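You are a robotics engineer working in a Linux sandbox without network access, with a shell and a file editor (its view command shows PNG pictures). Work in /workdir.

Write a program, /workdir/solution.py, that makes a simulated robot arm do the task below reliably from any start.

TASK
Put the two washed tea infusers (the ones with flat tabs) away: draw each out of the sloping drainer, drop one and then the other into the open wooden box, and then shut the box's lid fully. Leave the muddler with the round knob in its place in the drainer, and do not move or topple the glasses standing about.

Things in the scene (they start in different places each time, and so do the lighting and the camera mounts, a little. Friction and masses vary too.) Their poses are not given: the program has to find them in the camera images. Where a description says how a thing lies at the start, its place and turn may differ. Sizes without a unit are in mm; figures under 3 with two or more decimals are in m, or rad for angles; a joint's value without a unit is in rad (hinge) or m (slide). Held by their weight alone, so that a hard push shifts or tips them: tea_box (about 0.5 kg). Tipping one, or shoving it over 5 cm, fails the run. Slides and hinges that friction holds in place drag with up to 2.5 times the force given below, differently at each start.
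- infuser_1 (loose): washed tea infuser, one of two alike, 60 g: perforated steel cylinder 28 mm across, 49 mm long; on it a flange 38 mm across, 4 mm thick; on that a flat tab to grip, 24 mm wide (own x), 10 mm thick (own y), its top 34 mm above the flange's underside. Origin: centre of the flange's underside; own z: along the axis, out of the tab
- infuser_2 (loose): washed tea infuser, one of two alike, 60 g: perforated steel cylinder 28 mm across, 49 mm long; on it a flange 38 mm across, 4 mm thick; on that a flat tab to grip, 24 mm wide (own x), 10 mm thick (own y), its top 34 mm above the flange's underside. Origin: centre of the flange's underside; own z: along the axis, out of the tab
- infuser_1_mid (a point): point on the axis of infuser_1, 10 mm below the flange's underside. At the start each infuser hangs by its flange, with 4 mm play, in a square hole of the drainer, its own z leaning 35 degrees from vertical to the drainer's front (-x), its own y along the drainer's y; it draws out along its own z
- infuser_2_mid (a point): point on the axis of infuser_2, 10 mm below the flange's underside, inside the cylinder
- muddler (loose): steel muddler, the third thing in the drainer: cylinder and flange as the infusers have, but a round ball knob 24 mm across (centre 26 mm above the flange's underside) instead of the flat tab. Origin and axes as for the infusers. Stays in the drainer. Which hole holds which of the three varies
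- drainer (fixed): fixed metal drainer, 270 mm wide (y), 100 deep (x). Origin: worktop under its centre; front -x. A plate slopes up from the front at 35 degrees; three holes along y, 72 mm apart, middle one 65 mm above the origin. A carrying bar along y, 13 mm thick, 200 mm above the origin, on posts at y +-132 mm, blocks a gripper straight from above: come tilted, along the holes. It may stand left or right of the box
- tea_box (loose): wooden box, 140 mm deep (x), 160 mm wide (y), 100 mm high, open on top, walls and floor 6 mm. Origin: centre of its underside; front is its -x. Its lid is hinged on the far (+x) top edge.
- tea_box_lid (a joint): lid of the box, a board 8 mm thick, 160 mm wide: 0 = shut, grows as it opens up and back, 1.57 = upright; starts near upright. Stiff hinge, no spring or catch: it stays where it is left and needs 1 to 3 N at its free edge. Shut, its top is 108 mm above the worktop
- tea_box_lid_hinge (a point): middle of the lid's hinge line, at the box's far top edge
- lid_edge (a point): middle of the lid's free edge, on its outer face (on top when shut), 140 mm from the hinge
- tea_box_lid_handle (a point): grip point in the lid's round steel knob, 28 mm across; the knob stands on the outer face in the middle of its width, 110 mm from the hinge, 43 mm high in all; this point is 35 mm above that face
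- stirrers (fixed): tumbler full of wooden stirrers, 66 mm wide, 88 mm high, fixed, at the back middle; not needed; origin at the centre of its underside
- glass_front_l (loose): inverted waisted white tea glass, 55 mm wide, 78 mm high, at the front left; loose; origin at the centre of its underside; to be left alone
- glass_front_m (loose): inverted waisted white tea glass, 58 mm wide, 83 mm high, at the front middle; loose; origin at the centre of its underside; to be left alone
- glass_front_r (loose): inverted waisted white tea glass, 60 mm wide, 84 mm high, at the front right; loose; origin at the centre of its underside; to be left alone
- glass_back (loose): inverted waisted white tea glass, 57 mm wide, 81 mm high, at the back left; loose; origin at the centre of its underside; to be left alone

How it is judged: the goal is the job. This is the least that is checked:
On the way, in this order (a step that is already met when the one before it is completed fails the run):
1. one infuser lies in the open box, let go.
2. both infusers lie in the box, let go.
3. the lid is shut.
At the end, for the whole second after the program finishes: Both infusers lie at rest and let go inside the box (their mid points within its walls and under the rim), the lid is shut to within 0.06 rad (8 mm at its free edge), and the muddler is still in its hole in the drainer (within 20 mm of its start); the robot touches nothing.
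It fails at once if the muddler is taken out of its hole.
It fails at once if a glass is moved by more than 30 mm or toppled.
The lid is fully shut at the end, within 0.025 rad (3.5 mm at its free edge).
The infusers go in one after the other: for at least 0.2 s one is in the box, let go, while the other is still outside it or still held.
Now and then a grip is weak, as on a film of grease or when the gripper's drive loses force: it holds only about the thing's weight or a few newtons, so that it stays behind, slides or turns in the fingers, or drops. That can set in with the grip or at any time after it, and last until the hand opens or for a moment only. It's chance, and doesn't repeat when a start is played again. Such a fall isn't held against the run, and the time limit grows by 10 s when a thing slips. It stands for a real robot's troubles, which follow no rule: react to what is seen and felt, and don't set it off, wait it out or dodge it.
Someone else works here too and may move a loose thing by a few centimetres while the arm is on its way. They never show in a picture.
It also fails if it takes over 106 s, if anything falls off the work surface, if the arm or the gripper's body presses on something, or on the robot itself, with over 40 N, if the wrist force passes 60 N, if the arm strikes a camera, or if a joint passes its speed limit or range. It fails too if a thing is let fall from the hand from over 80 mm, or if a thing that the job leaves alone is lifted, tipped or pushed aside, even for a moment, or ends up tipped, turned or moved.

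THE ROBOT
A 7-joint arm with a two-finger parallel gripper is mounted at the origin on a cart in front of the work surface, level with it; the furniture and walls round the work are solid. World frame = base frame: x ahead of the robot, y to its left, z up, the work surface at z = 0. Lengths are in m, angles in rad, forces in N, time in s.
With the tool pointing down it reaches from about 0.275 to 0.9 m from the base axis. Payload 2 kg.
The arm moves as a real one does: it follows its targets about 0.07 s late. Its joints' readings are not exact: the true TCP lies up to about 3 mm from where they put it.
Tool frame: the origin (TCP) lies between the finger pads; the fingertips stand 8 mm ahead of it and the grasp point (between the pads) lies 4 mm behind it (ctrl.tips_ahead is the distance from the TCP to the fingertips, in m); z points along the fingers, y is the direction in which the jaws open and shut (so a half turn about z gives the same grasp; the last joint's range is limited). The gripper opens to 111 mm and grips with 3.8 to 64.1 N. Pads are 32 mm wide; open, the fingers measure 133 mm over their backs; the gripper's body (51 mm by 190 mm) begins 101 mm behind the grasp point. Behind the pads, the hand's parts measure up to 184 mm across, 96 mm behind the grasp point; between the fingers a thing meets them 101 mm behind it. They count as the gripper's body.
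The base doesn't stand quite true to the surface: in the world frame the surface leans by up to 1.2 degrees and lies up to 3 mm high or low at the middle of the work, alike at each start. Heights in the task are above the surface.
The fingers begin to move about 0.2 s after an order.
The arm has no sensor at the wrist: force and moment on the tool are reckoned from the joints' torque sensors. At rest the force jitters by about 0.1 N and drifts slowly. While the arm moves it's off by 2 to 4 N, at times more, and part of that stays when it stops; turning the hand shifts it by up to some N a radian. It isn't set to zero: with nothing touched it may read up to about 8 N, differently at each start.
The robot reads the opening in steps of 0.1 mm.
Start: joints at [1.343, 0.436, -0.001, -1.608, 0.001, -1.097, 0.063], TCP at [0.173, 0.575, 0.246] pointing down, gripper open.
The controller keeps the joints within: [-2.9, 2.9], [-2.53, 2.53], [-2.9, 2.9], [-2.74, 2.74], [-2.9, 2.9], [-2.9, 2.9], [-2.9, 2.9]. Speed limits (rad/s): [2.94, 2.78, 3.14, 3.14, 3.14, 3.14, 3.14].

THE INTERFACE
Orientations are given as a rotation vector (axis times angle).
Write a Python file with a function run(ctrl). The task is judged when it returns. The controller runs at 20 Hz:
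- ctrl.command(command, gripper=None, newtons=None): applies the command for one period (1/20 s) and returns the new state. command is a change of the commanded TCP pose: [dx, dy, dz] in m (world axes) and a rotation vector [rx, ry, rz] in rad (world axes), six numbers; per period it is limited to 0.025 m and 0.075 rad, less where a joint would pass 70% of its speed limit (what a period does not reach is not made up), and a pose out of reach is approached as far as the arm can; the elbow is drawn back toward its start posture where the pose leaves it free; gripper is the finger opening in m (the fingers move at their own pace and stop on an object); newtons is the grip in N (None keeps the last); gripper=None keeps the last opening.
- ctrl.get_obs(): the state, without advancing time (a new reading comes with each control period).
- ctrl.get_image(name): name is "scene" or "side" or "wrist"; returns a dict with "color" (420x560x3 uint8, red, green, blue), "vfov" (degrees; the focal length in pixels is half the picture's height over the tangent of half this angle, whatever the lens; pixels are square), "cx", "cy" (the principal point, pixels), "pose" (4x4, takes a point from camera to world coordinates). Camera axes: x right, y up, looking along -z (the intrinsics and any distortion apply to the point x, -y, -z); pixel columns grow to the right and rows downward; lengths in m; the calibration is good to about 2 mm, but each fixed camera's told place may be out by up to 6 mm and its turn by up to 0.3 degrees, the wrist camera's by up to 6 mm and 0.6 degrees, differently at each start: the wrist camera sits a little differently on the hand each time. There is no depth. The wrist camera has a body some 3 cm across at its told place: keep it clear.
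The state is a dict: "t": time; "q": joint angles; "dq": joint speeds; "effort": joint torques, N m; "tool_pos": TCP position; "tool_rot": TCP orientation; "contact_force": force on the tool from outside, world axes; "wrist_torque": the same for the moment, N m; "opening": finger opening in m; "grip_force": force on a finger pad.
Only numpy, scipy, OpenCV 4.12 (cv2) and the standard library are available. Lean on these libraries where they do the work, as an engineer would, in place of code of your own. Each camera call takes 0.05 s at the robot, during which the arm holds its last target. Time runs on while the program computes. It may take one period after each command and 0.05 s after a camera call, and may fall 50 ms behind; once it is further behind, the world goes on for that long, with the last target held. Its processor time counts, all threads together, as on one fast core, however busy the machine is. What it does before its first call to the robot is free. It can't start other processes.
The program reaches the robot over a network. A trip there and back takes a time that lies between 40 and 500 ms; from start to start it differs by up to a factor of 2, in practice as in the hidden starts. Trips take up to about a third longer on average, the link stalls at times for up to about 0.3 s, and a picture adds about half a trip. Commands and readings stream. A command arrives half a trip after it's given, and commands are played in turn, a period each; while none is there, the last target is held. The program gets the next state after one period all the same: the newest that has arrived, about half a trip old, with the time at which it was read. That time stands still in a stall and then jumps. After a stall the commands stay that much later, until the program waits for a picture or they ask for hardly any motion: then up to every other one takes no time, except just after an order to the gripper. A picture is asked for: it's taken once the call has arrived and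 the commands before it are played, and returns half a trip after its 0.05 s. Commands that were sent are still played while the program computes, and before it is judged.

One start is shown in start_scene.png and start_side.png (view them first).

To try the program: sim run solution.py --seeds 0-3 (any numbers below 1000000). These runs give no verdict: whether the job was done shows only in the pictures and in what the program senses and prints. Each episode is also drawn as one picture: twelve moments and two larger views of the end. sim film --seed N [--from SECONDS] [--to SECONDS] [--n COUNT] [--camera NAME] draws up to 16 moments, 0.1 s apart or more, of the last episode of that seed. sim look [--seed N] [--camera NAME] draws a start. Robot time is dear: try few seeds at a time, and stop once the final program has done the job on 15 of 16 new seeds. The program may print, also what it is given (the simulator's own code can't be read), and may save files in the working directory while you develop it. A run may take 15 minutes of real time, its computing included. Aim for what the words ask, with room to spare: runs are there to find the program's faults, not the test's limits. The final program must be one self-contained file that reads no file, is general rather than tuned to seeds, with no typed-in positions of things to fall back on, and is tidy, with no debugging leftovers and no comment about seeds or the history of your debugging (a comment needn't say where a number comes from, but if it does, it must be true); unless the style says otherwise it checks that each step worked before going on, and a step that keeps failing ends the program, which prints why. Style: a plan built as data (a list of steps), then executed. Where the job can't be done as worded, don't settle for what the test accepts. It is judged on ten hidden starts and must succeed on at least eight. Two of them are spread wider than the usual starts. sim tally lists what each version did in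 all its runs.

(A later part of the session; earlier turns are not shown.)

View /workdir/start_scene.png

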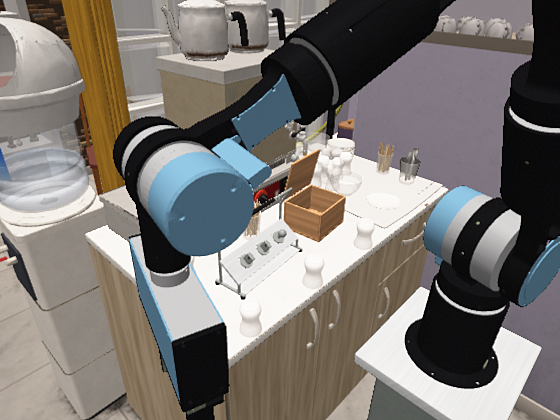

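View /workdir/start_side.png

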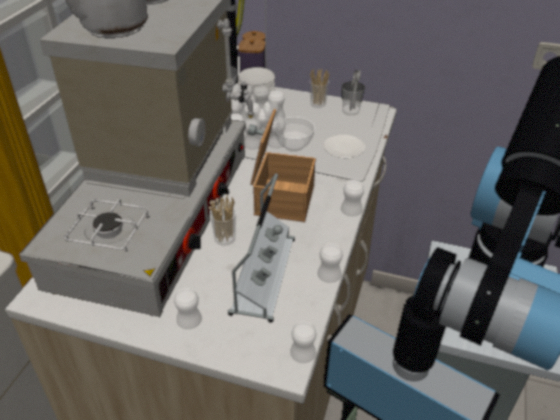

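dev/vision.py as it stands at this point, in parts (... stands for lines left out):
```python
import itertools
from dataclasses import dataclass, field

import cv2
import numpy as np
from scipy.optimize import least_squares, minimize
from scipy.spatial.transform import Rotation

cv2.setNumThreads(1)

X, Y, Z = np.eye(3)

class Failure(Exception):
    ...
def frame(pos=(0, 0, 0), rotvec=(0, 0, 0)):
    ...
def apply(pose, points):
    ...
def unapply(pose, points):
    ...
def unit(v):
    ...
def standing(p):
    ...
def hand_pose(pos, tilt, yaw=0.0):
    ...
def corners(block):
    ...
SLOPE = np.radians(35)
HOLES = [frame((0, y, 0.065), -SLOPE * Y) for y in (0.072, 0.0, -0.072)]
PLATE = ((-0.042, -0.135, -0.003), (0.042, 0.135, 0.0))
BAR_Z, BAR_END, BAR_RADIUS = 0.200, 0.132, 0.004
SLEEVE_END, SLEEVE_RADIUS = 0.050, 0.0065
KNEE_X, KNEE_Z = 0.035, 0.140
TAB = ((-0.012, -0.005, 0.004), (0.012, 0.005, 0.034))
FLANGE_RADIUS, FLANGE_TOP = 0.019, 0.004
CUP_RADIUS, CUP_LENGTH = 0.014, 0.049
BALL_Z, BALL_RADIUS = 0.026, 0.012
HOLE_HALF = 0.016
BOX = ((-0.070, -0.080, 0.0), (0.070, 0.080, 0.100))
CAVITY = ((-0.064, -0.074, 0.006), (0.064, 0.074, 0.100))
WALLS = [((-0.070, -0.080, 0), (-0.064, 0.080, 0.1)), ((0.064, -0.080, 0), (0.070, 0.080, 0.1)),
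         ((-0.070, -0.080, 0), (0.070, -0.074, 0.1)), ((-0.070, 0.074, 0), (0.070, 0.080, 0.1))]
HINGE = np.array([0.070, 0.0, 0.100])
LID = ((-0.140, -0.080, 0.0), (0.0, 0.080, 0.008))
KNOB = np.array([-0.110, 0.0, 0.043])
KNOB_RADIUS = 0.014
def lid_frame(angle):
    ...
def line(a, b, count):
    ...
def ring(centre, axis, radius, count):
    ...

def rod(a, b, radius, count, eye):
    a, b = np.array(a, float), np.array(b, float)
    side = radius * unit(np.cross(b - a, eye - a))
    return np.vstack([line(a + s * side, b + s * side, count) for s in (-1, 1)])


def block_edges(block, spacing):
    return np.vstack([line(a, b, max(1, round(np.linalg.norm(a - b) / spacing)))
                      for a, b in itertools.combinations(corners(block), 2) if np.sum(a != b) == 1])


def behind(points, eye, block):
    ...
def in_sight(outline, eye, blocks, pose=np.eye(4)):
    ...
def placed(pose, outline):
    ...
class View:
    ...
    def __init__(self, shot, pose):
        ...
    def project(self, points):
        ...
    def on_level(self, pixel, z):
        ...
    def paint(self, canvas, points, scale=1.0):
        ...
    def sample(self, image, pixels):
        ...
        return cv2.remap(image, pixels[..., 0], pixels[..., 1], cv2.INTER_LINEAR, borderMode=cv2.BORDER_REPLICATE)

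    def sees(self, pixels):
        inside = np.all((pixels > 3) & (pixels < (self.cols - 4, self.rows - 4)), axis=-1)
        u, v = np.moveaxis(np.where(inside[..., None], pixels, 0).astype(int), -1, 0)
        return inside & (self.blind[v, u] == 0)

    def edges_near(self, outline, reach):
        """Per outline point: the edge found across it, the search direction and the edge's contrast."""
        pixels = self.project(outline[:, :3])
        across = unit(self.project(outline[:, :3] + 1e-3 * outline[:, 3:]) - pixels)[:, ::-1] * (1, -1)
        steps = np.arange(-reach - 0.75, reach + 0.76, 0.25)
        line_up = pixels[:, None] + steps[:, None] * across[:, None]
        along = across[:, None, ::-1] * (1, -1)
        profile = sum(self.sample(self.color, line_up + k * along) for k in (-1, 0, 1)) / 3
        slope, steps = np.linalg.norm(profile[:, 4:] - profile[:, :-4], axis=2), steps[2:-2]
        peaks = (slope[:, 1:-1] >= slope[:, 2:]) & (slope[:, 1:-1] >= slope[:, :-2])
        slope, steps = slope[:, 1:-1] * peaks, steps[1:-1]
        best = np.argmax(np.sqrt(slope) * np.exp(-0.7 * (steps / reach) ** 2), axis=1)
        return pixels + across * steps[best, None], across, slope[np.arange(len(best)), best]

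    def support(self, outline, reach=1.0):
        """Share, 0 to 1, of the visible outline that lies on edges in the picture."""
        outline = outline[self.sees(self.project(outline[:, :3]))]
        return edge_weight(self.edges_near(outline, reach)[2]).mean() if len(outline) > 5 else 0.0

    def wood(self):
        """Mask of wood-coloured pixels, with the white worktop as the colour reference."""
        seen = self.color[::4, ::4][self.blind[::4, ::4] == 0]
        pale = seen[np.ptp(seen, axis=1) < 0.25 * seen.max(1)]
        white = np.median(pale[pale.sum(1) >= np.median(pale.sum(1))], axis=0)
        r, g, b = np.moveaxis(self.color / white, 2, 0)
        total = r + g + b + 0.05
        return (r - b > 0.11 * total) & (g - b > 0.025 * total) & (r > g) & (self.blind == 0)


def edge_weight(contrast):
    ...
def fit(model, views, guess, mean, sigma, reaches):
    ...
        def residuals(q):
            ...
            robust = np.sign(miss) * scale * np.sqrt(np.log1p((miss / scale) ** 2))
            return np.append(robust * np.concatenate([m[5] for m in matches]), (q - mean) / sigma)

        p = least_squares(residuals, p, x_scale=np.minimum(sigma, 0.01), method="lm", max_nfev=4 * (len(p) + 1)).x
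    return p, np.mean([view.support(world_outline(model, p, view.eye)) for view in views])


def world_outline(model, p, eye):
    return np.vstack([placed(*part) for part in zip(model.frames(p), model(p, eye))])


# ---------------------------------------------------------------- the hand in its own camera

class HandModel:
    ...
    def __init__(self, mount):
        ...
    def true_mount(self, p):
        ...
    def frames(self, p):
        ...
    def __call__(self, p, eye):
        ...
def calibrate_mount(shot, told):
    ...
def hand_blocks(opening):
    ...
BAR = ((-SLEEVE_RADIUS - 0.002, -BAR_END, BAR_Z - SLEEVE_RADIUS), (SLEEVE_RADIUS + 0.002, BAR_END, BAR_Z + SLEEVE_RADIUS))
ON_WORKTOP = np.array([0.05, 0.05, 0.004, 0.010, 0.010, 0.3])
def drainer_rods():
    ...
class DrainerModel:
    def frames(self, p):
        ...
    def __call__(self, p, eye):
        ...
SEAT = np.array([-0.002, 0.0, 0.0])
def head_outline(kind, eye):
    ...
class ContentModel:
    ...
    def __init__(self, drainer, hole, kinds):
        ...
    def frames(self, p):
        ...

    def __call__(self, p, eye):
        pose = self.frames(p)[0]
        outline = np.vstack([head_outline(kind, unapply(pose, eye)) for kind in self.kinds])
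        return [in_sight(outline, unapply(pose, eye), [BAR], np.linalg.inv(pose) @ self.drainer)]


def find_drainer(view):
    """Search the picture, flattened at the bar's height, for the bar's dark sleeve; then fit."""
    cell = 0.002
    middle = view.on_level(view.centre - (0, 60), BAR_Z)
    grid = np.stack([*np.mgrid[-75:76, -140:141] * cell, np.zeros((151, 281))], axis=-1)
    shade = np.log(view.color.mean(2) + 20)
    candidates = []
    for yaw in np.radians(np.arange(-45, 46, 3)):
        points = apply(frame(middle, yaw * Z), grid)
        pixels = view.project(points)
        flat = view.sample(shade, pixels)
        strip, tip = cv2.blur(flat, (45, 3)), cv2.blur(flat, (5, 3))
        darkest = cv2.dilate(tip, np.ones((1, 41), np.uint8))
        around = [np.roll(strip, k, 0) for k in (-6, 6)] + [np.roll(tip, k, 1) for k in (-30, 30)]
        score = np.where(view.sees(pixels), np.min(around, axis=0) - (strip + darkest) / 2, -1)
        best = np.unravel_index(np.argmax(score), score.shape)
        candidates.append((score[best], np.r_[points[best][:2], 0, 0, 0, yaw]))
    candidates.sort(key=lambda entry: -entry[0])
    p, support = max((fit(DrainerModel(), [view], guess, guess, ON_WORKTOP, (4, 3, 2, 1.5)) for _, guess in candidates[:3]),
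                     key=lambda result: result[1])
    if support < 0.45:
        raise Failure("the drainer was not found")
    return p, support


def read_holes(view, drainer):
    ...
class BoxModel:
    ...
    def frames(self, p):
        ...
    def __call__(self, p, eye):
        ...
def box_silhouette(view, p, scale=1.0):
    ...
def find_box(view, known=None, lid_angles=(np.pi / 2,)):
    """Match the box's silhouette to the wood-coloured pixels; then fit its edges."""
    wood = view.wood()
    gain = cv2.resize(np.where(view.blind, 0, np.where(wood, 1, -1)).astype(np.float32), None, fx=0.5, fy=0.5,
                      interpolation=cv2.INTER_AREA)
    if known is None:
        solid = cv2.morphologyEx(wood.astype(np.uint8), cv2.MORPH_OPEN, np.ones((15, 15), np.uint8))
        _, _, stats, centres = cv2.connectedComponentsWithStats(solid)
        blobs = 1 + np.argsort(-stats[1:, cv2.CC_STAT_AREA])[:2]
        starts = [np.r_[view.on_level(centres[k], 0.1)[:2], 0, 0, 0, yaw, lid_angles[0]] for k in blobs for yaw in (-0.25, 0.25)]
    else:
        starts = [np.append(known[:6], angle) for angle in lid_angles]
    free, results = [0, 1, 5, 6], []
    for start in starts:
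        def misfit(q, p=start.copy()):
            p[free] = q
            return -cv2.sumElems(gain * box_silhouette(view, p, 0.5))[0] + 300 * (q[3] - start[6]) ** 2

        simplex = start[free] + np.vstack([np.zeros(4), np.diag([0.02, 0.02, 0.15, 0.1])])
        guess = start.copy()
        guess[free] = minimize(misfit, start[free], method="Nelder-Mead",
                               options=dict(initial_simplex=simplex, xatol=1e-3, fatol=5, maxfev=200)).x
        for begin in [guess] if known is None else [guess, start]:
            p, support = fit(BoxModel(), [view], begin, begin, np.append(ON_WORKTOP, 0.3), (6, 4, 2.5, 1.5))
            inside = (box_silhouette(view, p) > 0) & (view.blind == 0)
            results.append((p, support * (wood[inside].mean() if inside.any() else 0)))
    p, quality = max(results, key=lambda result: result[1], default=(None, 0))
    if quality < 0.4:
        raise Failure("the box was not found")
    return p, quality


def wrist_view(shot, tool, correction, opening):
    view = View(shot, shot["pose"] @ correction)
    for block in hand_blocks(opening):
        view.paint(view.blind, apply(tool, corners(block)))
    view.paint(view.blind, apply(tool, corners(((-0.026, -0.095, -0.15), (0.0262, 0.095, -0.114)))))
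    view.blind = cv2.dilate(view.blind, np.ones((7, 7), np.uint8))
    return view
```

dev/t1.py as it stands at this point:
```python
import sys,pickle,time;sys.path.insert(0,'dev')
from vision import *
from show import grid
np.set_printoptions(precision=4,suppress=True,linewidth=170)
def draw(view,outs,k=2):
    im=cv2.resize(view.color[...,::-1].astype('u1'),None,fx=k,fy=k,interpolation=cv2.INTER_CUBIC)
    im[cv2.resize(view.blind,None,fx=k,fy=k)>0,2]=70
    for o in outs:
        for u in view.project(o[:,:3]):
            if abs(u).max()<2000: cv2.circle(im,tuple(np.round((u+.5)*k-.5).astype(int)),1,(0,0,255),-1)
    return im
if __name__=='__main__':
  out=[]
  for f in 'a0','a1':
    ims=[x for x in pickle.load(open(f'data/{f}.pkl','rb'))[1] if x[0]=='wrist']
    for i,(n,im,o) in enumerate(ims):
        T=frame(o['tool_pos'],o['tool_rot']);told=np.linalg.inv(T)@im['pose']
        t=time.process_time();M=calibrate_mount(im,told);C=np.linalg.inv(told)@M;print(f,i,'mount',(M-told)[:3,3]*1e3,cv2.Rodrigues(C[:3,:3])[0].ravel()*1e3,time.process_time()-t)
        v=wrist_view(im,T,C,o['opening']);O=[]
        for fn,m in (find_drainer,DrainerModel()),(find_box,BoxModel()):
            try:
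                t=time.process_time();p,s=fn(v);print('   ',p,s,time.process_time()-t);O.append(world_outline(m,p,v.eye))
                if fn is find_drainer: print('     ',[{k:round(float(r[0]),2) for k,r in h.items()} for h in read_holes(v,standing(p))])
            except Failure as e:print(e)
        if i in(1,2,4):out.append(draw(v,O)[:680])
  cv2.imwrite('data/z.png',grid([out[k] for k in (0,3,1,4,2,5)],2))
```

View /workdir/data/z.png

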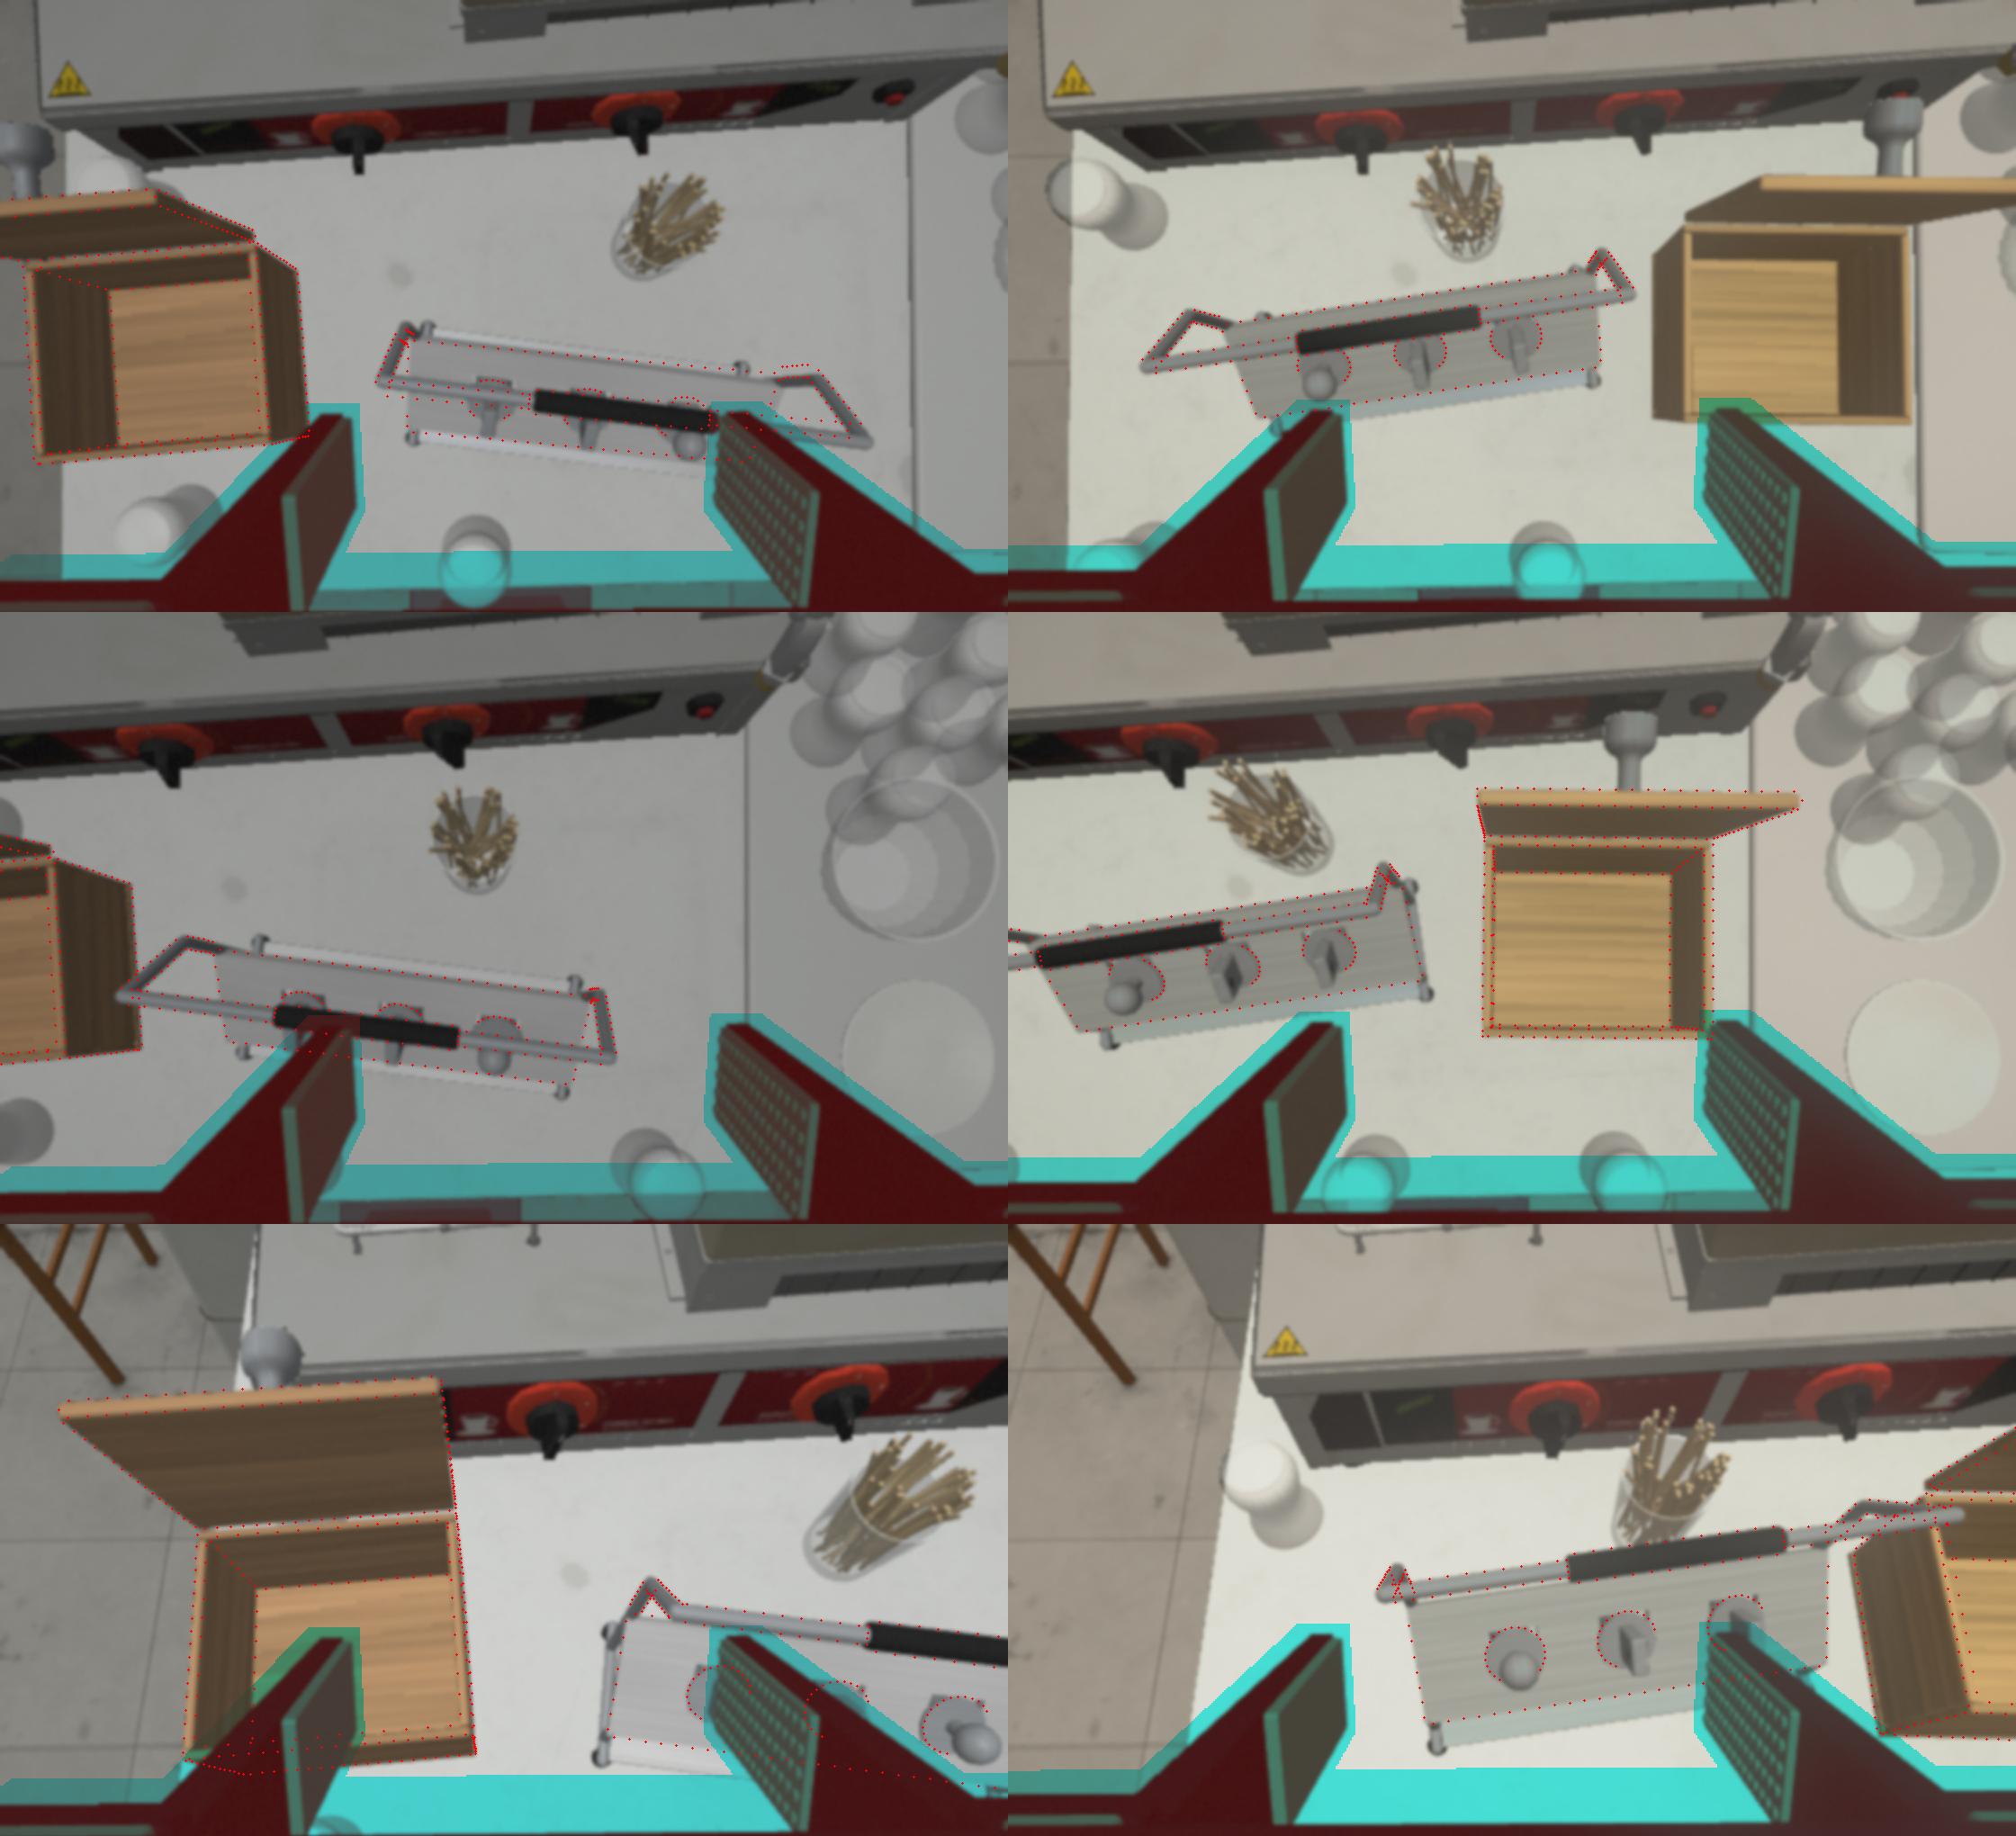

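```bash
cd /workdir; python3 - <<'E'
s=open('dev/vision.py').read()
s=s.replace("import least_squares, minimize","import differential_evolution, least_squares, minimize")
old=s[s.index("    def edges_near"):s.index("    def support")]
new='''    def profiles(self, outline, reach, step):
        """Per outline point: its pixel, the direction across it, and the contrast met along that direction."""
        pixels = self.project(outline[:, :3])
        along = unit(self.project(outline[:, :3] + 1e-3 * outline[:, 3:]) - pixels)
        across = along[:, ::-1] * (1, -1)
        offsets = np.arange(-reach - 0.5, reach + 0.51, step)
        track = pixels[:, None] + offsets[:, None] * across[:, None]
        colors = sum(self.sample(self.color, track + k * along[:, None]) for k in (-1, 0, 1)) / 3
        lag = round(1 / step)
        return pixels, across, np.linalg.norm(colors[:, lag:] - colors[:, :-lag], axis=2)

    def edges_near(self, outline, reach):
        """Per outline point: the edge found across it, the search direction and the edge's contrast."""
        pixels, across, slope = self.profiles(outline, reach + 0.25, 0.25)
        slope = slope[:, 1:-1] * ((slope[:, 1:-1] >= slope[:, 2:]) & (slope[:, 1:-1] >= slope[:, :-2]))
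        offsets = np.linspace(-reach, reach, slope.shape[1])
        best = np.argmax(np.sqrt(slope) * np.exp(-0.7 * (offsets / reach) ** 2), axis=1)
        return pixels + across * offsets[best, None], across, slope[np.arange(len(best)), best]

'''
s=s.replace(old,new)
s=s.replace("def world_outline(",'''def search(model, view, guess, spread, reach=24):
    """Parameters within guess +- spread that lay the outline on the most edges."""
    outlines = [outline[view.sees(view.project(apply(pose, outline[:, :3])))]
                for pose, outline in zip(model.frames(guess), model(guess, view.eye))]

    def outline_at(p):
        return np.vstack([placed(*part) for part in zip(model.frames(p), outlines)])

    if len(outline_at(guess)) < 20:
        return guess
    pixels, across, slope = view.profiles(outline_at(guess), reach, 0.5)
    gain = cv2.GaussianBlur(np.sqrt(np.minimum(slope, 25)), (7, 1), 1.5)
    motion = np.array([np.sum((view.project(outline_at(guess + 0.01 * d)[:, :3]) - pixels) * across, 1) / 0.01
                       for d in np.diag(spread)]).T
    rows = np.arange(len(pixels))[:, None]

    def cost(shares):
        columns = np.clip(2 * (motion @ shares + reach) + 0.5, 0, gain.shape[1] - 1).astype(int)
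        return 0.02 * np.sum(shares ** 2, axis=0) - gain[rows, columns].mean(0)

    best = differential_evolution(cost, [(-1, 1)] * len(guess), strategy="randtobest1bin", popsize=20, maxiter=45, tol=0,
                                  recombination=0.9, x0=np.zeros(len(guess)), vectorized=True, updating="deferred",
                                  polish=False, seed=0)
    return guess + best.x * spread


def world_outline(''')
s=s.replace('''    p, support = max((fit(DrainerModel(), [view], guess, guess, ON_WORKTOP, (4, 3, 2, 1.5)) for _, guess in candidates[:3]),
                     key=lambda result: result[1])
''','''    p, support = max((fit_drainer(view, guess) for _, guess in candidates[:3]), key=lambda result: result[1])
''')
s=s.replace("def find_drainer(",'''def fit_drainer(view, guess):
    start = search(DrainerModel(), view, guess, np.array([0.007, 0.007, 0.006, 0.015, 0.015, 0.05]))
    return fit(DrainerModel(), [view], start, guess, ON_WORKTOP, (2.5, 1.5))


def find_drainer(''')
s=s.replace("p, support = fit(BoxModel(), [view], begin, begin, np.append(ON_WORKTOP, 0.3), (6, 4, 2.5, 1.5))","""near = search(BoxModel(), view, begin, np.array([0.010, 0.010, 0.006, 0.015, 0.015, 0.10, 0.15]))
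            p, support = fit(BoxModel(), [view], near, begin, np.append(ON_WORKTOP, 0.3), (3, 2, 1.5))""")
open('dev/vision.py','w').write(s)
E
python3 dev/t1.py | grep -v infuser
cat > dev/t2.py <<'E'
from t1 import *
import vision as V
# joint fit of the lid geometry over several views
def geo(model_fn,x0,sig,views):
    return fit(model_fn,views,x0,x0,sig,(3,2,2,1.5,1.5))
class M:
    def frames(s,p):
        b=standing(p);F=[b,b@frame(HINGE+[p[7],0,p[8]],p[6]*Y)@frame((-p[7],0,-p[8]))];return F
    def __call__(s,p,eye): return BoxModel()(p,eye)
for f,idx,x in ('a0',(0,1,4),[0.5298,0.2551,0.0017,0.01,0.01,0.0796,1.4676]),('a1',(1,2,3),[0.5454,-0.1978,-0.0025,0.0037,0.0131,-0.0128,1.4188]):
    ims=[x for x in pickle.load(open(f'data/{f}.pkl','rb'))[1] if x[0]=='wrist'];vs=[]
    for i in idx:
        n,im,o=ims[i];T=frame(o['tool_pos'],o['tool_rot']);told=np.linalg.inv(T)@im['pose'];C=np.linalg.inv(told)@calibrate_mount(im,told)
        v=wrist_view(im,T,C,o['opening']);vs.append(v)
        g=np.r_[x,0,0.002];g=search(M(),v,g,np.array([.004,.004,.004,.01,.01,.02,.08,.004,.006]));print(f,i,*geo(M(),g,np.r_[ON_WORKTOP,.3,.01,.01],[v]))
    print(f,*geo(M(),g,np.r_[ON_WORKTOP,.3,.01,.01],vs))
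    cv2.imwrite(f'data/w{f}.png',vs[0].wood().astype('u1')*255)
E
cd /workdir; PYTHONPATH=dev python3 dev/t2.py
```

```text
a0 0 mount [ 2.3999 -2.6019  0.8225] [ 2.5076 -4.0461 -4.5034] 0.24273484899999986
    [ 0.491  -0.0543  0.0016  0.0086  0.0048 -0.1319] 0.8651006 0.37646545100000006
    [0.5298 0.2551 0.0015 0.0131 0.0151 0.0794 1.467 ] 0.8403798453733302 0.74953016
a0 1 mount [ 2.2755 -2.3717  0.8668] [ 2.7405 -4.1632 -5.0708] 0.23097277900000002
    [ 0.4904 -0.0551 -0.0005  0.0102  0.003  -0.1319] 0.89961004 0.5810519699999999
    [0.529  0.2543 0.0028 0.0106 0.0094 0.0781 1.4705] 0.7441472583485789 1.0306161889999998
a0 2 mount [ 2.0961 -2.2115  0.9016] [ 2.5674 -3.9555 -4.9298] 0.17507962100000007
    [ 0.4896 -0.0563  0.0005  0.005   0.0017 -0.1301] 0.8634883 0.44001460899999945
    [0.528  0.2545 0.0012 0.0084 0.0095 0.08   1.3424] 0.7711917867033774 0.28892074299999937
a0 3 mount [ 1.9089 -2.6296  0.849 ] [ 2.0757 -3.6107 -4.5852] 0.16743765900000085
the drainer was not found
    [ 0.4779  0.2493 -0.      0.0002  0.0004  0.0751  1.3268] 0.5106713297593333 0.2170887979999998
a0 4 mount [ 2.1558 -3.0321  1.0395] [ 1.8534 -3.4637 -3.6464] 0.12598677999999985
    [ 0.491  -0.0566 -0.0039  0.0071  0.009  -0.1347] 0.83941454 0.4670381300000006
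    [ 0.5309  0.253  -0.0003  0.011   0.0149  0.0827  1.4644] 0.8542475872077729 1.036491818
a1 0 mount [1.412  3.6268 0.022 ] [ 3.0179 -0.7866 -3.9273] 0.2387563470000007
    [0.5349 0.0727 0.0007 0.012  0.0043 0.1468] 0.82790685 0.3820889049999998
    [ 0.546  -0.2509  0.0014  0.0007  0.0095 -0.0112  1.3163] 0.5105895231935393 0.3332219030000001
a1 1 mount [1.3798 4.0054 0.0573] [ 2.6754 -0.7108 -4.0617] 0.16710469499999903
    [0.534  0.0713 0.0005 0.0061 0.0031 0.1471] 0.8978372 0.4130389000000001
    [ 0.5461 -0.1967 -0.0009  0.0078  0.0116 -0.0124  1.423 ] 0.6525263981161241 0.8851496819999998
a1 2 mount [1.2596 4.1175 0.0191] [ 2.1562 -0.4458 -4.3145] 0.18746534000000104
    [0.5329 0.0699 0.0004 0.0021 0.0028 0.1461] 0.8022393 0.5887808020000005
    [ 0.5452 -0.1966 -0.0019  0.0097  0.0151 -0.0146  1.421 ] 0.6954318433434098 0.6477098429999995
a1 3 mount [0.9874 3.7761 0.0327] [ 2.0788  0.2622 -4.1849] 0.1933805040000003
    [ 0.5328  0.0706 -0.0043  0.0019  0.0124  0.1444] 0.8869687 0.4780196169999993
    [ 0.5454 -0.1978 -0.0024  0.0035  0.0134 -0.0127  1.4182] 0.8532615292336719 0.8588914130000003
a1 4 mount [1.1573 3.1481 0.255 ] [ 1.9105  0.1595 -2.7249] 0.17091247199999948
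    [ 0.5346  0.0713 -0.0003  0.0087  0.0058  0.1454] 0.8001166 0.5678425790000006
    [ 0.5462 -0.196  -0.0001  0.0004  0.0101 -0.0165  1.3934] 0.594789284062617 0.7595547050000011
Traceback (most recent call last):
  File "/workdir/dev/t2.py", line 1, in <module>
    from t1 import *
  File "/workdir/dev/t1.py", line 2, in <module>
    from vision import *
  File "/workdir/dev/vision.py", line 4, in <module>
    import cv2
ModuleNotFoundError: No module named 'cv2'
```

```bash
cd /workdir; python3 dev/t2.py
```

```text
a0 0 [ 0.5295  0.2551  0.0022  0.0117  0.0146  0.0814  1.4655 -0.001  -0.0021] 0.8954045
a0 1 [0.5288 0.2548 0.0022 0.0149 0.0114 0.0794 1.4637 0.0034 0.004 ] 0.7882251
a0 4 [ 0.53    0.253   0.0014  0.0117  0.0146  0.086   1.4624 -0.0005 -0.0024] 0.8909956
a0 [ 0.5291  0.2536  0.0037  0.0146  0.0164  0.0848  1.4619 -0.0012 -0.0025] 0.7520239
a1 1 [ 0.5459 -0.1967 -0.0011  0.008   0.0141 -0.0126  1.418   0.002   0.0025] 0.86558074
a1 2 [ 0.5448 -0.1964 -0.0012  0.0099  0.0146 -0.0167  1.4212 -0.0028 -0.0046] 0.90539366
a1 3 [ 0.545  -0.1978 -0.0018  0.0044  0.0133 -0.0161  1.4183 -0.0007 -0.0027] 0.92376864
a1 [ 0.5454 -0.1972 -0.0026  0.008   0.0142 -0.014   1.4183 -0.0004 -0.0016] 0.8719058
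```

```bash
cd /workdir; python3 - <<'E'
s=open('dev/vision.py').read()
s=s[:s.index("def wrist_view(")]
s+='''def track_box(view, known):
    """The box's pose if it is still about where it was, else None."""
    near = search(BoxModel(), view, known, np.array([0.005, 0.005, 0.004, 0.01, 0.01, 0.03, 0.06]))
    p, support = fit(BoxModel(), [view], near, known, np.array([0.01, 0.01, 0.003, 0.008, 0.008, 0.05, 0.1]), (2.5, 1.5))
    return p if support > 0.6 and wood_share(view, p) > 0.6 else None


def wood_share(view, p):
    inside = (box_silhouette(view, p) > 0) & (view.blind == 0)
    return view.wood()[inside].mean() if inside.any() else 0.0


def box_contents(view, p):
    """Points, in the box's frame, at which steel shows inside the box; and the area they cover."""
    cell, box = 0.002, standing(p)
    grid = np.stack([*np.mgrid[-31:32, -36:37] * cell, np.full((63, 73), 0.022)], axis=-1)
    mouth = view.paint(np.zeros_like(view.blind), apply(box, corners(((-0.062, -0.072, 0.1), (0.062, 0.072, 0.1)))))
    steel = (mouth > 0) & ~view.wood() & (view.blind == 0)
    covered = view.sample(steel.astype(np.float32), view.project(apply(box, grid))) > 0.5
    covered = cv2.morphologyEx(covered.astype(np.uint8), cv2.MORPH_OPEN, np.ones((3, 3), np.uint8)) > 0
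    return grid[covered], covered.sum() * cell ** 2


'''
s=s.replace('''            inside = (box_silhouette(view, p) > 0) & (view.blind == 0)
            results.append((p, support * (wood[inside].mean() if inside.any() else 0)))''','''            results.append((p, support * wood_share(view, p)))''')
s=s.replace('''    def wood(self):''','''    @cached_property
    def wood(self):''').replace("view.wood()","view.wood").replace("from dataclasses import dataclass, field","from collections import Counter, namedtuple\nfrom functools import cached_property, lru_cache")
s=s.replace("def block_edges(","@lru_cache(maxsize=None)\ndef block_edges(")
open('dev/vision.py','w').write(s)
E
cat > dev/motion.py <<'E'
# ---------------------------------------------------------------- clearance
# A solid is a (pose, block).

OPEN = 0.111
INFUSER_BLOCKS = [((-CUP_RADIUS, -CUP_RADIUS, -CUP_LENGTH), (CUP_RADIUS, CUP_RADIUS, 0.0)),
                  ((-FLANGE_RADIUS, -FLANGE_RADIUS, 0.0), (FLANGE_RADIUS, FLANGE_RADIUS, FLANGE_TOP)), TAB]
WRIST = ((-0.040, -0.040, -0.300), (0.040, 0.040, -0.180))
CAMERA = ((0.050, -0.030, -0.210), (0.090, 0.012, -0.170))


def drainer_solids(pose):
    head = ((-0.021, -0.091, 0.0), (0.019, 0.091, 0.038))
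    base = ((-0.050, -0.137, 0.0), (0.050, 0.137, 0.035))
    solids = [(pose @ HOLES[1], PLATE), (pose @ HOLES[1], head), (pose, base), (pose, BAR)]
    lean = np.arctan2(KNEE_X, BAR_Z - KNEE_Z)
    for y in (-BAR_END, BAR_END):
        solids += [(pose @ frame((KNEE_X, y, 0)), ((-0.004, -0.004, 0.0), (0.012, 0.004, KNEE_Z))),
                   (pose @ frame((KNEE_X, y, KNEE_Z), -lean * Y), ((-0.004, -0.004, 0.0), (0.004, 0.004, 0.070)))]
    return solids


def box_solids(p):
    box, lid = BoxModel().frames(p)
    return [(box, wall) for wall in WALLS] + [(lid, LID), (lid @ frame(KNOB), ((-0.014, -0.014, -0.035), (0.014, 0.014, 0.008)))]


def hand_solids(opening, held=None):
    """The hand and what it holds, in the tool frame."""
    solids = [(np.eye(4), block) for block in hand_blocks(round(opening, 3)) + [WRIST, CAMERA]]
    return solids + ([] if held is None else [(held, block) for block in INFUSER_BLOCKS])


def edge_points(solids):
    return np.vstack([apply(pose, block_edges(block, 0.012)[:, :3]) for pose, block in solids] +
                     [apply(pose, corners(block)) for pose, block in solids])


def distance(points, solids):
    """Least distance from the points to the solids, negative inside them."""
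    least = np.inf
    for pose, (low, high) in solids:
        local = unapply(pose, points)
        out = np.maximum(low - local, local - high)
        least = min(least, np.min(np.linalg.norm(np.maximum(out, 0), axis=1) + np.minimum(out.max(1), 0)))
    return least


class Clearance:
    """Gap between the hand at a given pose and the obstacles."""

    def __init__(self, hand, obstacles):
        self.hand, self.obstacles = hand, obstacles
        self.hand_points, self.obstacle_points = edge_points(hand), edge_points(obstacles)

    def __call__(self, pose):
        return min(distance(apply(pose, self.hand_points), self.obstacles),
                   distance(unapply(pose, self.obstacle_points), self.hand))

    def along(self, poses, spacing=0.025):
        return min(self(between(a, b, share)) for a, b in zip(poses, poses[1:])
                   for share in np.linspace(0, 1, 2 + int(np.linalg.norm(change(a, b) * np.repeat([1, 0.15], 3)) / spacing)))


# ---------------------------------------------------------------- arm

PERIOD = 0.05


def change(a, b):
    """The command that takes pose a to pose b."""
    return np.append(b[:3, 3] - a[:3, 3], Rotation.from_matrix(b[:3, :3] @ a[:3, :3].T).as_rotvec())


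def between(a, b, share):
    step = change(a, b) * share
    pose = frame(rotvec=step[3:]) @ a
    pose[:3, 3] = a[:3, 3] + step[:3]
    return pose


def shifted(pose, offset):
    return frame(offset) @ pose


def ramp(duration, ease=0.4):
    """Shares of a way covered per period, at even speed with soft ends."""
    speed = np.convolve(np.ones(max(1, int(np.ceil(duration / PERIOD)))), np.hanning(round(ease / PERIOD) + 2)[1:-1])
    return np.cumsum(speed) / speed.sum()


class Arm:
    def __init__(self, ctrl):
        self.ctrl = ctrl
        self.state = ctrl.get_obs()
        self.target = self.pose
        self.mount = None
        self.mount_error = np.eye(4)

    @property
    def pose(self):
        return frame(self.state["tool_pos"], self.state["tool_rot"])

    @property
    def opening(self):
        return self.state["opening"]

    @property
    def force(self):
        return np.array(self.state["contact_force"])

    def send(self, pose, gripper=None, newtons=None):
        self.state = self.ctrl.command(change(self.target, pose), gripper, newtons)
        self.target = pose

    def wait(self, seconds):
        for _ in range(round(seconds / PERIOD)):
            self.send(self.target)

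    def move(self, goal, speed=0.3, turn=0.9, limit=None):
        """Go straight to goal; back out if the force on the hand changes by more than limit."""
        start, unloaded, step = self.target, self.force, change(self.target, goal)
        duration = max(np.linalg.norm(step[:3]) / speed, np.linalg.norm(step[3:]) / turn)
        for share in ramp(duration):
            self.send(between(start, goal, share))
            if limit and np.linalg.norm(self.force - unloaded) > limit:
                self.move(start, 0.15)
                raise Failure("the hand met something on its way")

    def settle(self):
        """Wait until the readings show the arm at rest after all commands sent."""
        began, readings = self.state["t"], []
        while True:
            self.send(self.target)
            if readings and self.state["t"] <= readings[-1][0]:
                continue
            readings = readings[-2:] + [(self.state["t"], self.pose)]
            still = len(readings) == 3 and np.linalg.norm(change(readings[0][1], self.pose)[:3]) < 8e-4
            there = np.linalg.norm(change(self.target, self.pose)[:3]) < 0.002
            if still and (there or self.state["t"] > began + 1.2) or self.state["t"] > began + 3:
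                return between(between(readings[0][1], readings[-2][1], 0.5), self.pose, 1 / 3)

    def arrive(self, goal, **how):
        """Move in free space and make up for what the arm fell short by."""
        for _ in range(3):
            self.move(goal, **how)
            self.target = self.settle()
            miss = change(self.target, goal)
            if np.linalg.norm(miss[:3]) < 0.003 and np.linalg.norm(miss[3:]) < 0.02:
                return
        if np.linalg.norm(miss[:3]) > 0.015:
            raise Failure("a pose is out of the arm's reach")

    def fingers(self, opening, newtons=None):
        self.send(self.target, opening, newtons)

    def open(self, opening):
        self.fingers(opening)
        deadline = self.state["t"] + 3
        while abs(self.opening - opening) > 0.003 and self.state["t"] < deadline:
            self.send(self.target)

    def close(self, newtons):
        """Close the fingers until they stop; returns the opening."""
        before, began = self.opening, self.state["t"]
        self.fingers(0.0, newtons)
        last, since = before, began
        while self.state["t"] < began + 3.5:
            self.send(self.target)
            if abs(self.opening - last) > 3e-4:
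                last, since = self.opening, self.state["t"]
            elif last < before - 0.002 and self.state["t"] > since + 0.25:
                break
        return self.opening

    def look(self, held=None):
        """A wrist picture from the present rest pose, with the hand and its load marked blind."""
        shot = self.ctrl.get_image("wrist")
        self.state = self.ctrl.get_obs()
        view = View(shot, shot["pose"] @ self.mount_error)
        tool = view.pose @ np.linalg.inv(self.mount)
        for pose, block in hand_solids(self.opening, held):
            if block not in (WRIST, CAMERA):
                view.paint(view.blind, apply(tool @ pose, corners(block)))
        view.blind = cv2.dilate(view.blind, np.ones((5, 5), np.uint8))
        return view


# ---------------------------------------------------------------- the job

SURVEY = hand_pose((0.33, 0.0, 0.48), 0.33)                  # world frame
DRAINER_VIEW = hand_pose((-0.100, 0.0, 0.175), 0.44)         # drainer's frame
BOX_VIEW = hand_pose((-0.060, 0.0, 0.215), 0.33)             # box's frame
TAB_GRIP = hand_pose((0.0, 0.0, 0.021), 0.52 - SLOPE)        # infuser's frame
GRIP_FORCE = 25.0
INFUSER_AREA = 0.0020


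class Job:
    """What is known of the scene, and the actions that the plan is made of."""

    def __init__(self, ctrl):
        self.arm = Arm(ctrl)
        self.drainer = self.box = self.overview = None
        self.muddler = None         # index of its hole
        self.grasp = None           # tool pose for the next grip
        self.held = None            # the held infuser's frame, in the tool frame
        self.stowed = 0
        self.contents, self.covered = np.zeros((0, 3)), 0.0

    def obstacles(self):
        return drainer_solids(standing(self.drainer)) + box_solids(self.box)

    def travel(self, goal, opening=None):
        """Go to goal, straight if that is clear, else higher and nearer the robot."""
        start = self.arm.target
        clearance = Clearance(hand_solids(max(self.arm.opening, opening or 0), self.held), self.obstacles())
        wanted = min(0.025, clearance(start) - 0.003, clearance(goal) - 0.003)
        routes = [[start, goal]] + [[start] + vias + [goal] for lift in ((-0.02, 0, 0.04), (-0.04, 0, 0.10), (-0.02, 0, 0.20))
                                    for a, b in [(shifted(start, lift), shifted(goal, lift))] for vias in ([a], [b], [a, b])]
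        route = next((route for route in routes if clearance.along(route) >= wanted), None)
        if route is None:
            raise Failure("there is no clear way for the hand")
        if opening is not None:
            self.arm.fingers(opening)
        for via in route[1:-1]:
            self.arm.move(via)
        self.arm.arrive(goal)
        if opening is not None:
            self.arm.open(opening)

    def check_held(self):
        if self.arm.opening < 0.006:
            self.held = None
            raise Failure("the infuser slipped from the fingers")

    def view_box(self, lid_angles=None):
        """Take up the viewing pose over the box, wherever it is now, and measure the box."""
        for _ in range(3):
            before = self.box
            self.travel(standing(before) @ BOX_VIEW, OPEN if self.held is None else None)
            if self.held is not None:
                self.check_held()
            view = self.arm.look(self.held)
            self.box = track_box(view, before)
            if self.box is None:
                self.box = before
                self.box, _ = find_box(view, before, lid_angles or (before[6],))
            if np.linalg.norm(self.box[:2] - before[:2]) < 0.015:
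                return view
        raise Failure("the box does not stay in one place")

    # -- steps

    def calibrate(self):
        arm = self.arm
        arm.open(OPEN)
        pose = arm.target = arm.settle()
        shot = arm.ctrl.get_image("wrist")
        told = np.linalg.inv(pose) @ shot["pose"]
        arm.mount = calibrate_mount(shot, told)
        arm.mount_error = np.linalg.inv(told) @ arm.mount

    def survey(self):
        self.arm.arrive(SURVEY)
        self.overview = self.arm.look()
        self.drainer, _ = find_drainer(self.overview)
        self.box, _ = find_box(self.overview)

    def find_infuser(self):
        self.held = None
        self.travel(standing(self.drainer) @ DRAINER_VIEW, OPEN)
        view = self.arm.look()
        drainer, support = fit_drainer(view, self.drainer)
        if support < 0.45:
            raise Failure("the drainer was not recognised from close by")
        self.drainer = drainer
        holes = read_holes(view, standing(drainer))
        print("  drainer", drainer, support, [{k: round(float(r[0]), 2) for k, r in h.items()} for h in holes])
        if self.muddler is None:
            self.muddler = int(np.argmax([hole["muddler"][0] - hole["infuser"][0] for hole in holes]))
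        found = [hole["infuser"][1] for k, hole in enumerate(holes) if k != self.muddler and hole["infuser"][0] > 0.5]
        if not found:
            raise Failure("no infuser is left in the drainer")
        self.grasp = min(found, key=lambda pose: np.linalg.norm(pose[:2, 3] - self.box[:2])) @ TAB_GRIP

    def grip_infuser(self):
        arm = self.arm
        self.out = (standing(self.drainer) @ HOLES[1])[:3, 2]
        above = shifted(self.grasp, 0.045 * self.out)
        arm.fingers(0.040)
        arm.arrive(above, speed=0.2)
        arm.open(0.040)
        arm.move(self.grasp, speed=0.06, limit=15)
        arm.wait(0.1)
        width = arm.close(GRIP_FORCE)
        print("  grip", width, arm.state["grip_force"], arm.force)
        if not 0.007 < width < 0.014 or arm.state["grip_force"] < GRIP_FORCE / 2:
            arm.open(0.040)
            arm.move(above, speed=0.1)
            raise Failure(f"the grip is not sound ({width * 1000:.1f} mm)")
        self.held = np.linalg.inv(TAB_GRIP)

    def draw_infuser(self):
        self.arm.move(shifted(self.grasp, 0.060 * self.out), speed=0.07)
        self.arm.move(shifted(self.grasp, 0.085 * self.out + 0.055 * Z), speed=0.2)
        self.check_held()

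    def carry_infuser(self):
        self.view_box()

    def choose_release(self):
        """The lowest pose in the box that is clear of its walls, its contents and the drainer."""
        box = standing(self.box)
        hand = Clearance(hand_solids(0.044), self.obstacles())
        load = [(self.held, block) for block in INFUSER_BLOCKS]
        load_points = edge_points(load)
        contents = np.vstack([self.contents[::3] * (1, 1, 0) + z * Z for z in (0.015, 0.028, 0.040)])
        toward = np.sign(unapply(box, self.drainer[:3])[1])
        options = []
        for y, rise in itertools.product(np.linspace(-0.032, 0.032, 9), (0.010, 0.022, 0.036)):
            pose = hand_pose((0, y, 0), 0.42)
            points = apply(pose, load_points)
            pose = shifted(pose, (0.046 - points[:, 0].max(), 0, CAVITY[0][2] + rise - points[:, 2].min()))
            gap = hand(box @ pose)
            free = distance(unapply(pose, contents), load) if len(contents) else 0.03 + 0.1 * abs(y)
            options.append((3 * min(gap, 0.008) + 0.3 * min(gap, 0.02) + 1.5 * min(free, 0.004) + 0.2 * free - 0.25 * rise, gap, box @ pose, y, rise, free))
        _, gap, pose, *rest = max(options, key=lambda option: option[0])
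        print("  release", gap, rest)
        if gap < 0.003:
            raise Failure("there is no room for the hand in the box")
        return pose

    def lower_infuser(self):
        arm = self.arm
        release = self.choose_release()
        above = shifted(release, 0.115 * Z)
        self.travel(above)
        self.check_held()
        seen = track_box(arm.look(self.held), self.box)
        if seen is None or np.linalg.norm(seen[:2] - self.box[:2]) > 0.005:
            raise Failure("the box has moved")
        arm.move(release, speed=0.10, limit=12)
        arm.wait(0.1)
        arm.open(0.044)
        self.held = None
        arm.wait(0.2)
        arm.move(above, speed=0.2)

    def check_stowed(self):
        contents, covered = box_contents(self.view_box(), self.box)
        print("  covered", covered, self.box)
        if covered < self.covered + 0.3 * INFUSER_AREA:
            raise Failure("the infuser is not in the box")
        self.stowed += 1
        self.contents, self.covered = contents, covered

    def knob_pose(self, angle, tilt):
        knob = apply(lid_frame(angle), KNOB)
        return standing(self.box) @ hand_pose(knob, tilt) @ frame(0.002 * Z)

    def grip_knob(self):
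        arm, angle = self.arm, self.box[6]
        self.tilt = np.clip(np.pi / 2 - angle + 0.1, 0.2, 0.5)
        grasp = self.knob_pose(angle, self.tilt)
        above = grasp @ frame(-0.065 * Z)
        self.travel(above, 0.070)
        seen = track_box(arm.look(), self.box)
        print("  knob", seen, self.box)
        if seen is None or np.linalg.norm(apply(BoxModel().frames(seen)[1], KNOB) - grasp[:3, 3]) > 0.010:
            raise Failure("the box has moved")
        arm.move(grasp, speed=0.07, limit=12)
        arm.wait(0.1)
        width = arm.close(GRIP_FORCE)
        print("  grip", width, arm.state["grip_force"], arm.force)
        if not 0.020 < width < 0.034 or arm.state["grip_force"] < GRIP_FORCE / 2:
            arm.open(0.070)
            arm.move(above, speed=0.1)
            raise Failure(f"the grip on the knob is not sound ({width * 1000:.1f} mm)")

    def swing_lid(self):
        """Turn the hand with the lid while it is steep, then let the knob pivot between the pads."""
        arm, start, end = self.arm, self.box[6], -0.025
        steep = min(start, 0.95)
        leaning = self.tilt + start - steep
        unloaded = arm.force
        for share in ramp((start - end) / 0.4):
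            angle = start + share * (end - start)
            tilt = np.interp(angle, (end, steep, start + 1e-6), (0.45, leaning, self.tilt))
            arm.send(self.knob_pose(angle, tilt), 0.0, GRIP_FORCE if angle > steep else 10.0)
            if arm.opening < 0.015 or np.linalg.norm(arm.force - unloaded) > 35:
                break
        arm.wait(0.3)
        arm.open(0.070)
        arm.move(arm.target @ frame(-0.065 * Z), speed=0.15)
        self.box = np.append(self.box[:6], max(angle, 0))

    def check_shut(self):
        self.view_box((0.0, 0.5, 1.0, 1.5))
        print("  lid", self.box)
        if self.box[6] > 0.018:
            raise Failure(f"the lid stands open by {self.box[6]:.3f} rad")


# A step that fails sends the plan back to the step named in `resume`.
Step = namedtuple("Step", "name action resume")
TRIES = 4


def build_plan():
    plan = [Step("calibrate the wrist camera", Job.calibrate, None), Step("survey the worktop", Job.survey, None)]
    for which in ("the first infuser", "the second infuser"):
        find = f"find {which}"
        plan += [Step(find, Job.find_infuser, None),
                 Step(f"grip {which}", Job.grip_infuser, find),
                 Step(f"draw out {which}", Job.draw_infuser, find),
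                 Step(f"carry {which}", Job.carry_infuser, find),
                 Step(f"lower {which}", Job.lower_infuser, f"carry {which}"),
                 Step(f"check {which}", Job.check_stowed, find)]
    return plan + [Step("grip the knob", Job.grip_knob, None),
                   Step("swing the lid", Job.swing_lid, None),
                   Step("check the lid", Job.check_shut, "grip the knob")]


def run(ctrl):
    plan, failures, index = build_plan(), Counter(), 0
    names = [step.name for step in plan]
    job = Job(ctrl)
    while index < len(plan):
        step = plan[index]
        print(f"{job.arm.state['t']:5.1f} s  {step.name}")
        try:
            step.action(job)
            index += 1
        except Failure as failure:
            failures[step.name] += 1
            print(f"         failed: {failure}")
            if failures[step.name] >= TRIES:
                print(f"Stopped: could not {step.name}: {failure}")
                return
            index = names.index(step.resume or step.name)
    print(f"{job.arm.state['t']:5.1f} s  done")
E
cat > dev/wrap.py <<'E'


np.set_printoptions(precision=4,suppress=True,linewidth=170)
_run=run
def run(ctrl):
    import pickle,os,traceback
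    log=[];ims=[];arm=[]
    class C:
        tips_ahead=ctrl.tips_ahead
        def get_obs(s): return ctrl.get_obs()
        def command(s,c,g=None,n=None):
            o=ctrl.command(c,g,n);log.append(dict(o,cmd=np.array(c),g=g,n=n));return o
        def get_image(s,n):
            im=ctrl.get_image(n);ims.append((n,im,ctrl.get_obs()));return im
    try: _run(C())
    except Exception: traceback.print_exc(); print(traceback.format_exc())
    finally:
        k=len([f for f in os.listdir('data') if f.startswith('r') and f.endswith('pkl')])
        pickle.dump((log,ims),open(f'data/r{k}.pkl','wb'));print('saved',k)
E
cat dev/vision.py dev/motion.py dev/wrap.py > dev/try.py; sim run dev/try.py --seeds 0
```

```text
seed 0: ran (65.05 s, 2.21 s of it while the program computed)
  peaks (forces smoothed over 0.04 s; joint_speed as a share of its limit): {'wrist_N': 20.73, 'joint_speed': 0.6}
  printed:
      0.0 s  calibrate the wrist camera
      0.1 s  survey the worktop
      3.9 s  find the first infuser
      drainer [ 0.4901 -0.0568 -0.0013  0.0026  0.0059 -0.1348] 0.72033614 [{'infuser': 0.69, 'muddler': 0.25, 'empty': 0.4}, {'infuser': 0.81, 'muddler': 0.25, 'empty': 0.38}, {'infuser': 0.27, 'muddler': 0.89, 'empty': 0.37}]
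      7.8 s  grip the first infuser
      grip 0.009882 24.981557428836823 [ 7.2726 -4.24   -1.477 ]
     11.6 s  draw out the first infuser
     13.6 s  carry the first infuser
     15.7 s  lower the first infuser
      release 0.023999999999999973 [np.float64(-0.016), 0.01, np.float64(0.031599999999999996)]
     21.1 s  check the first infuser
      covered 0.001944 [0.5308 0.2545 0.0013 0.0138 0.019  0.0784 1.4593]
     23.2 s  find the second infuser
      drainer [ 0.49   -0.0563 -0.0012  0.0027  0.0059 -0.1348] 0.680894 [{'infuser': 0.17, 'muddler': 0.27, 'empty': 0.68}, {'infuser': 0.88, 'muddler': 0.22, 'empty': 0.39}, {'infuser': 0.25, 'muddler': 0.89, 'empty': 0.39}]
     26.2 s  grip the second infuser
      grip 0.009882 24.981717467308044 [ 7.7913 -4.3374 -1.8458]
     30.0 s  draw out the second infuser
     32.0 s  carry the second infuser
     34.8 s  lower the second infuser
      release 0.016 [np.float64(0.024), 0.01, np.float64(0.014)]
     40.1 s  check the second infuser
      covered 0.003852 [0.5306 0.2541 0.0012 0.0049 0.0207 0.082  1.4577]
     42.1 s  grip the knob
      knob [0.53   0.2532 0.0008 0.004  0.0381 0.0763 1.4332] [0.5306 0.2541 0.0012 0.0049 0.0207 0.082  1.4577]
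      grip 0.027084 24.999760071586934 [ 8.4949 -3.6955 -4.7626]
     47.2 s  swing the lid
     53.1 s  check the lid
      lid [ 0.5278  0.2547 -0.0006  0.0052  0.0216  0.0979  0.0217]
             failed: the lid stands open by 0.022 rad
     54.9 s  grip the knob
      knob [ 0.5291  0.2542 -0.0018  0.0039  0.0231  0.0965  0.0284] [ 0.5278  0.2547 -0.0006  0.0052  0.0216  0.0979  0.0217]
      grip 0.027084 25.000133911235025 [ 4.6719 -1.9133  1.4945]
     59.4 s  swing the lid
     61.7 s  check the lid
      lid [ 0.5293  0.2559 -0.0009  0.0047  0.0218  0.0944 -0.    ]
     63.5 s  done
    saved 0
seed 0 drawn, picture: /workdir/pics/film_4_0.png
1 run
```

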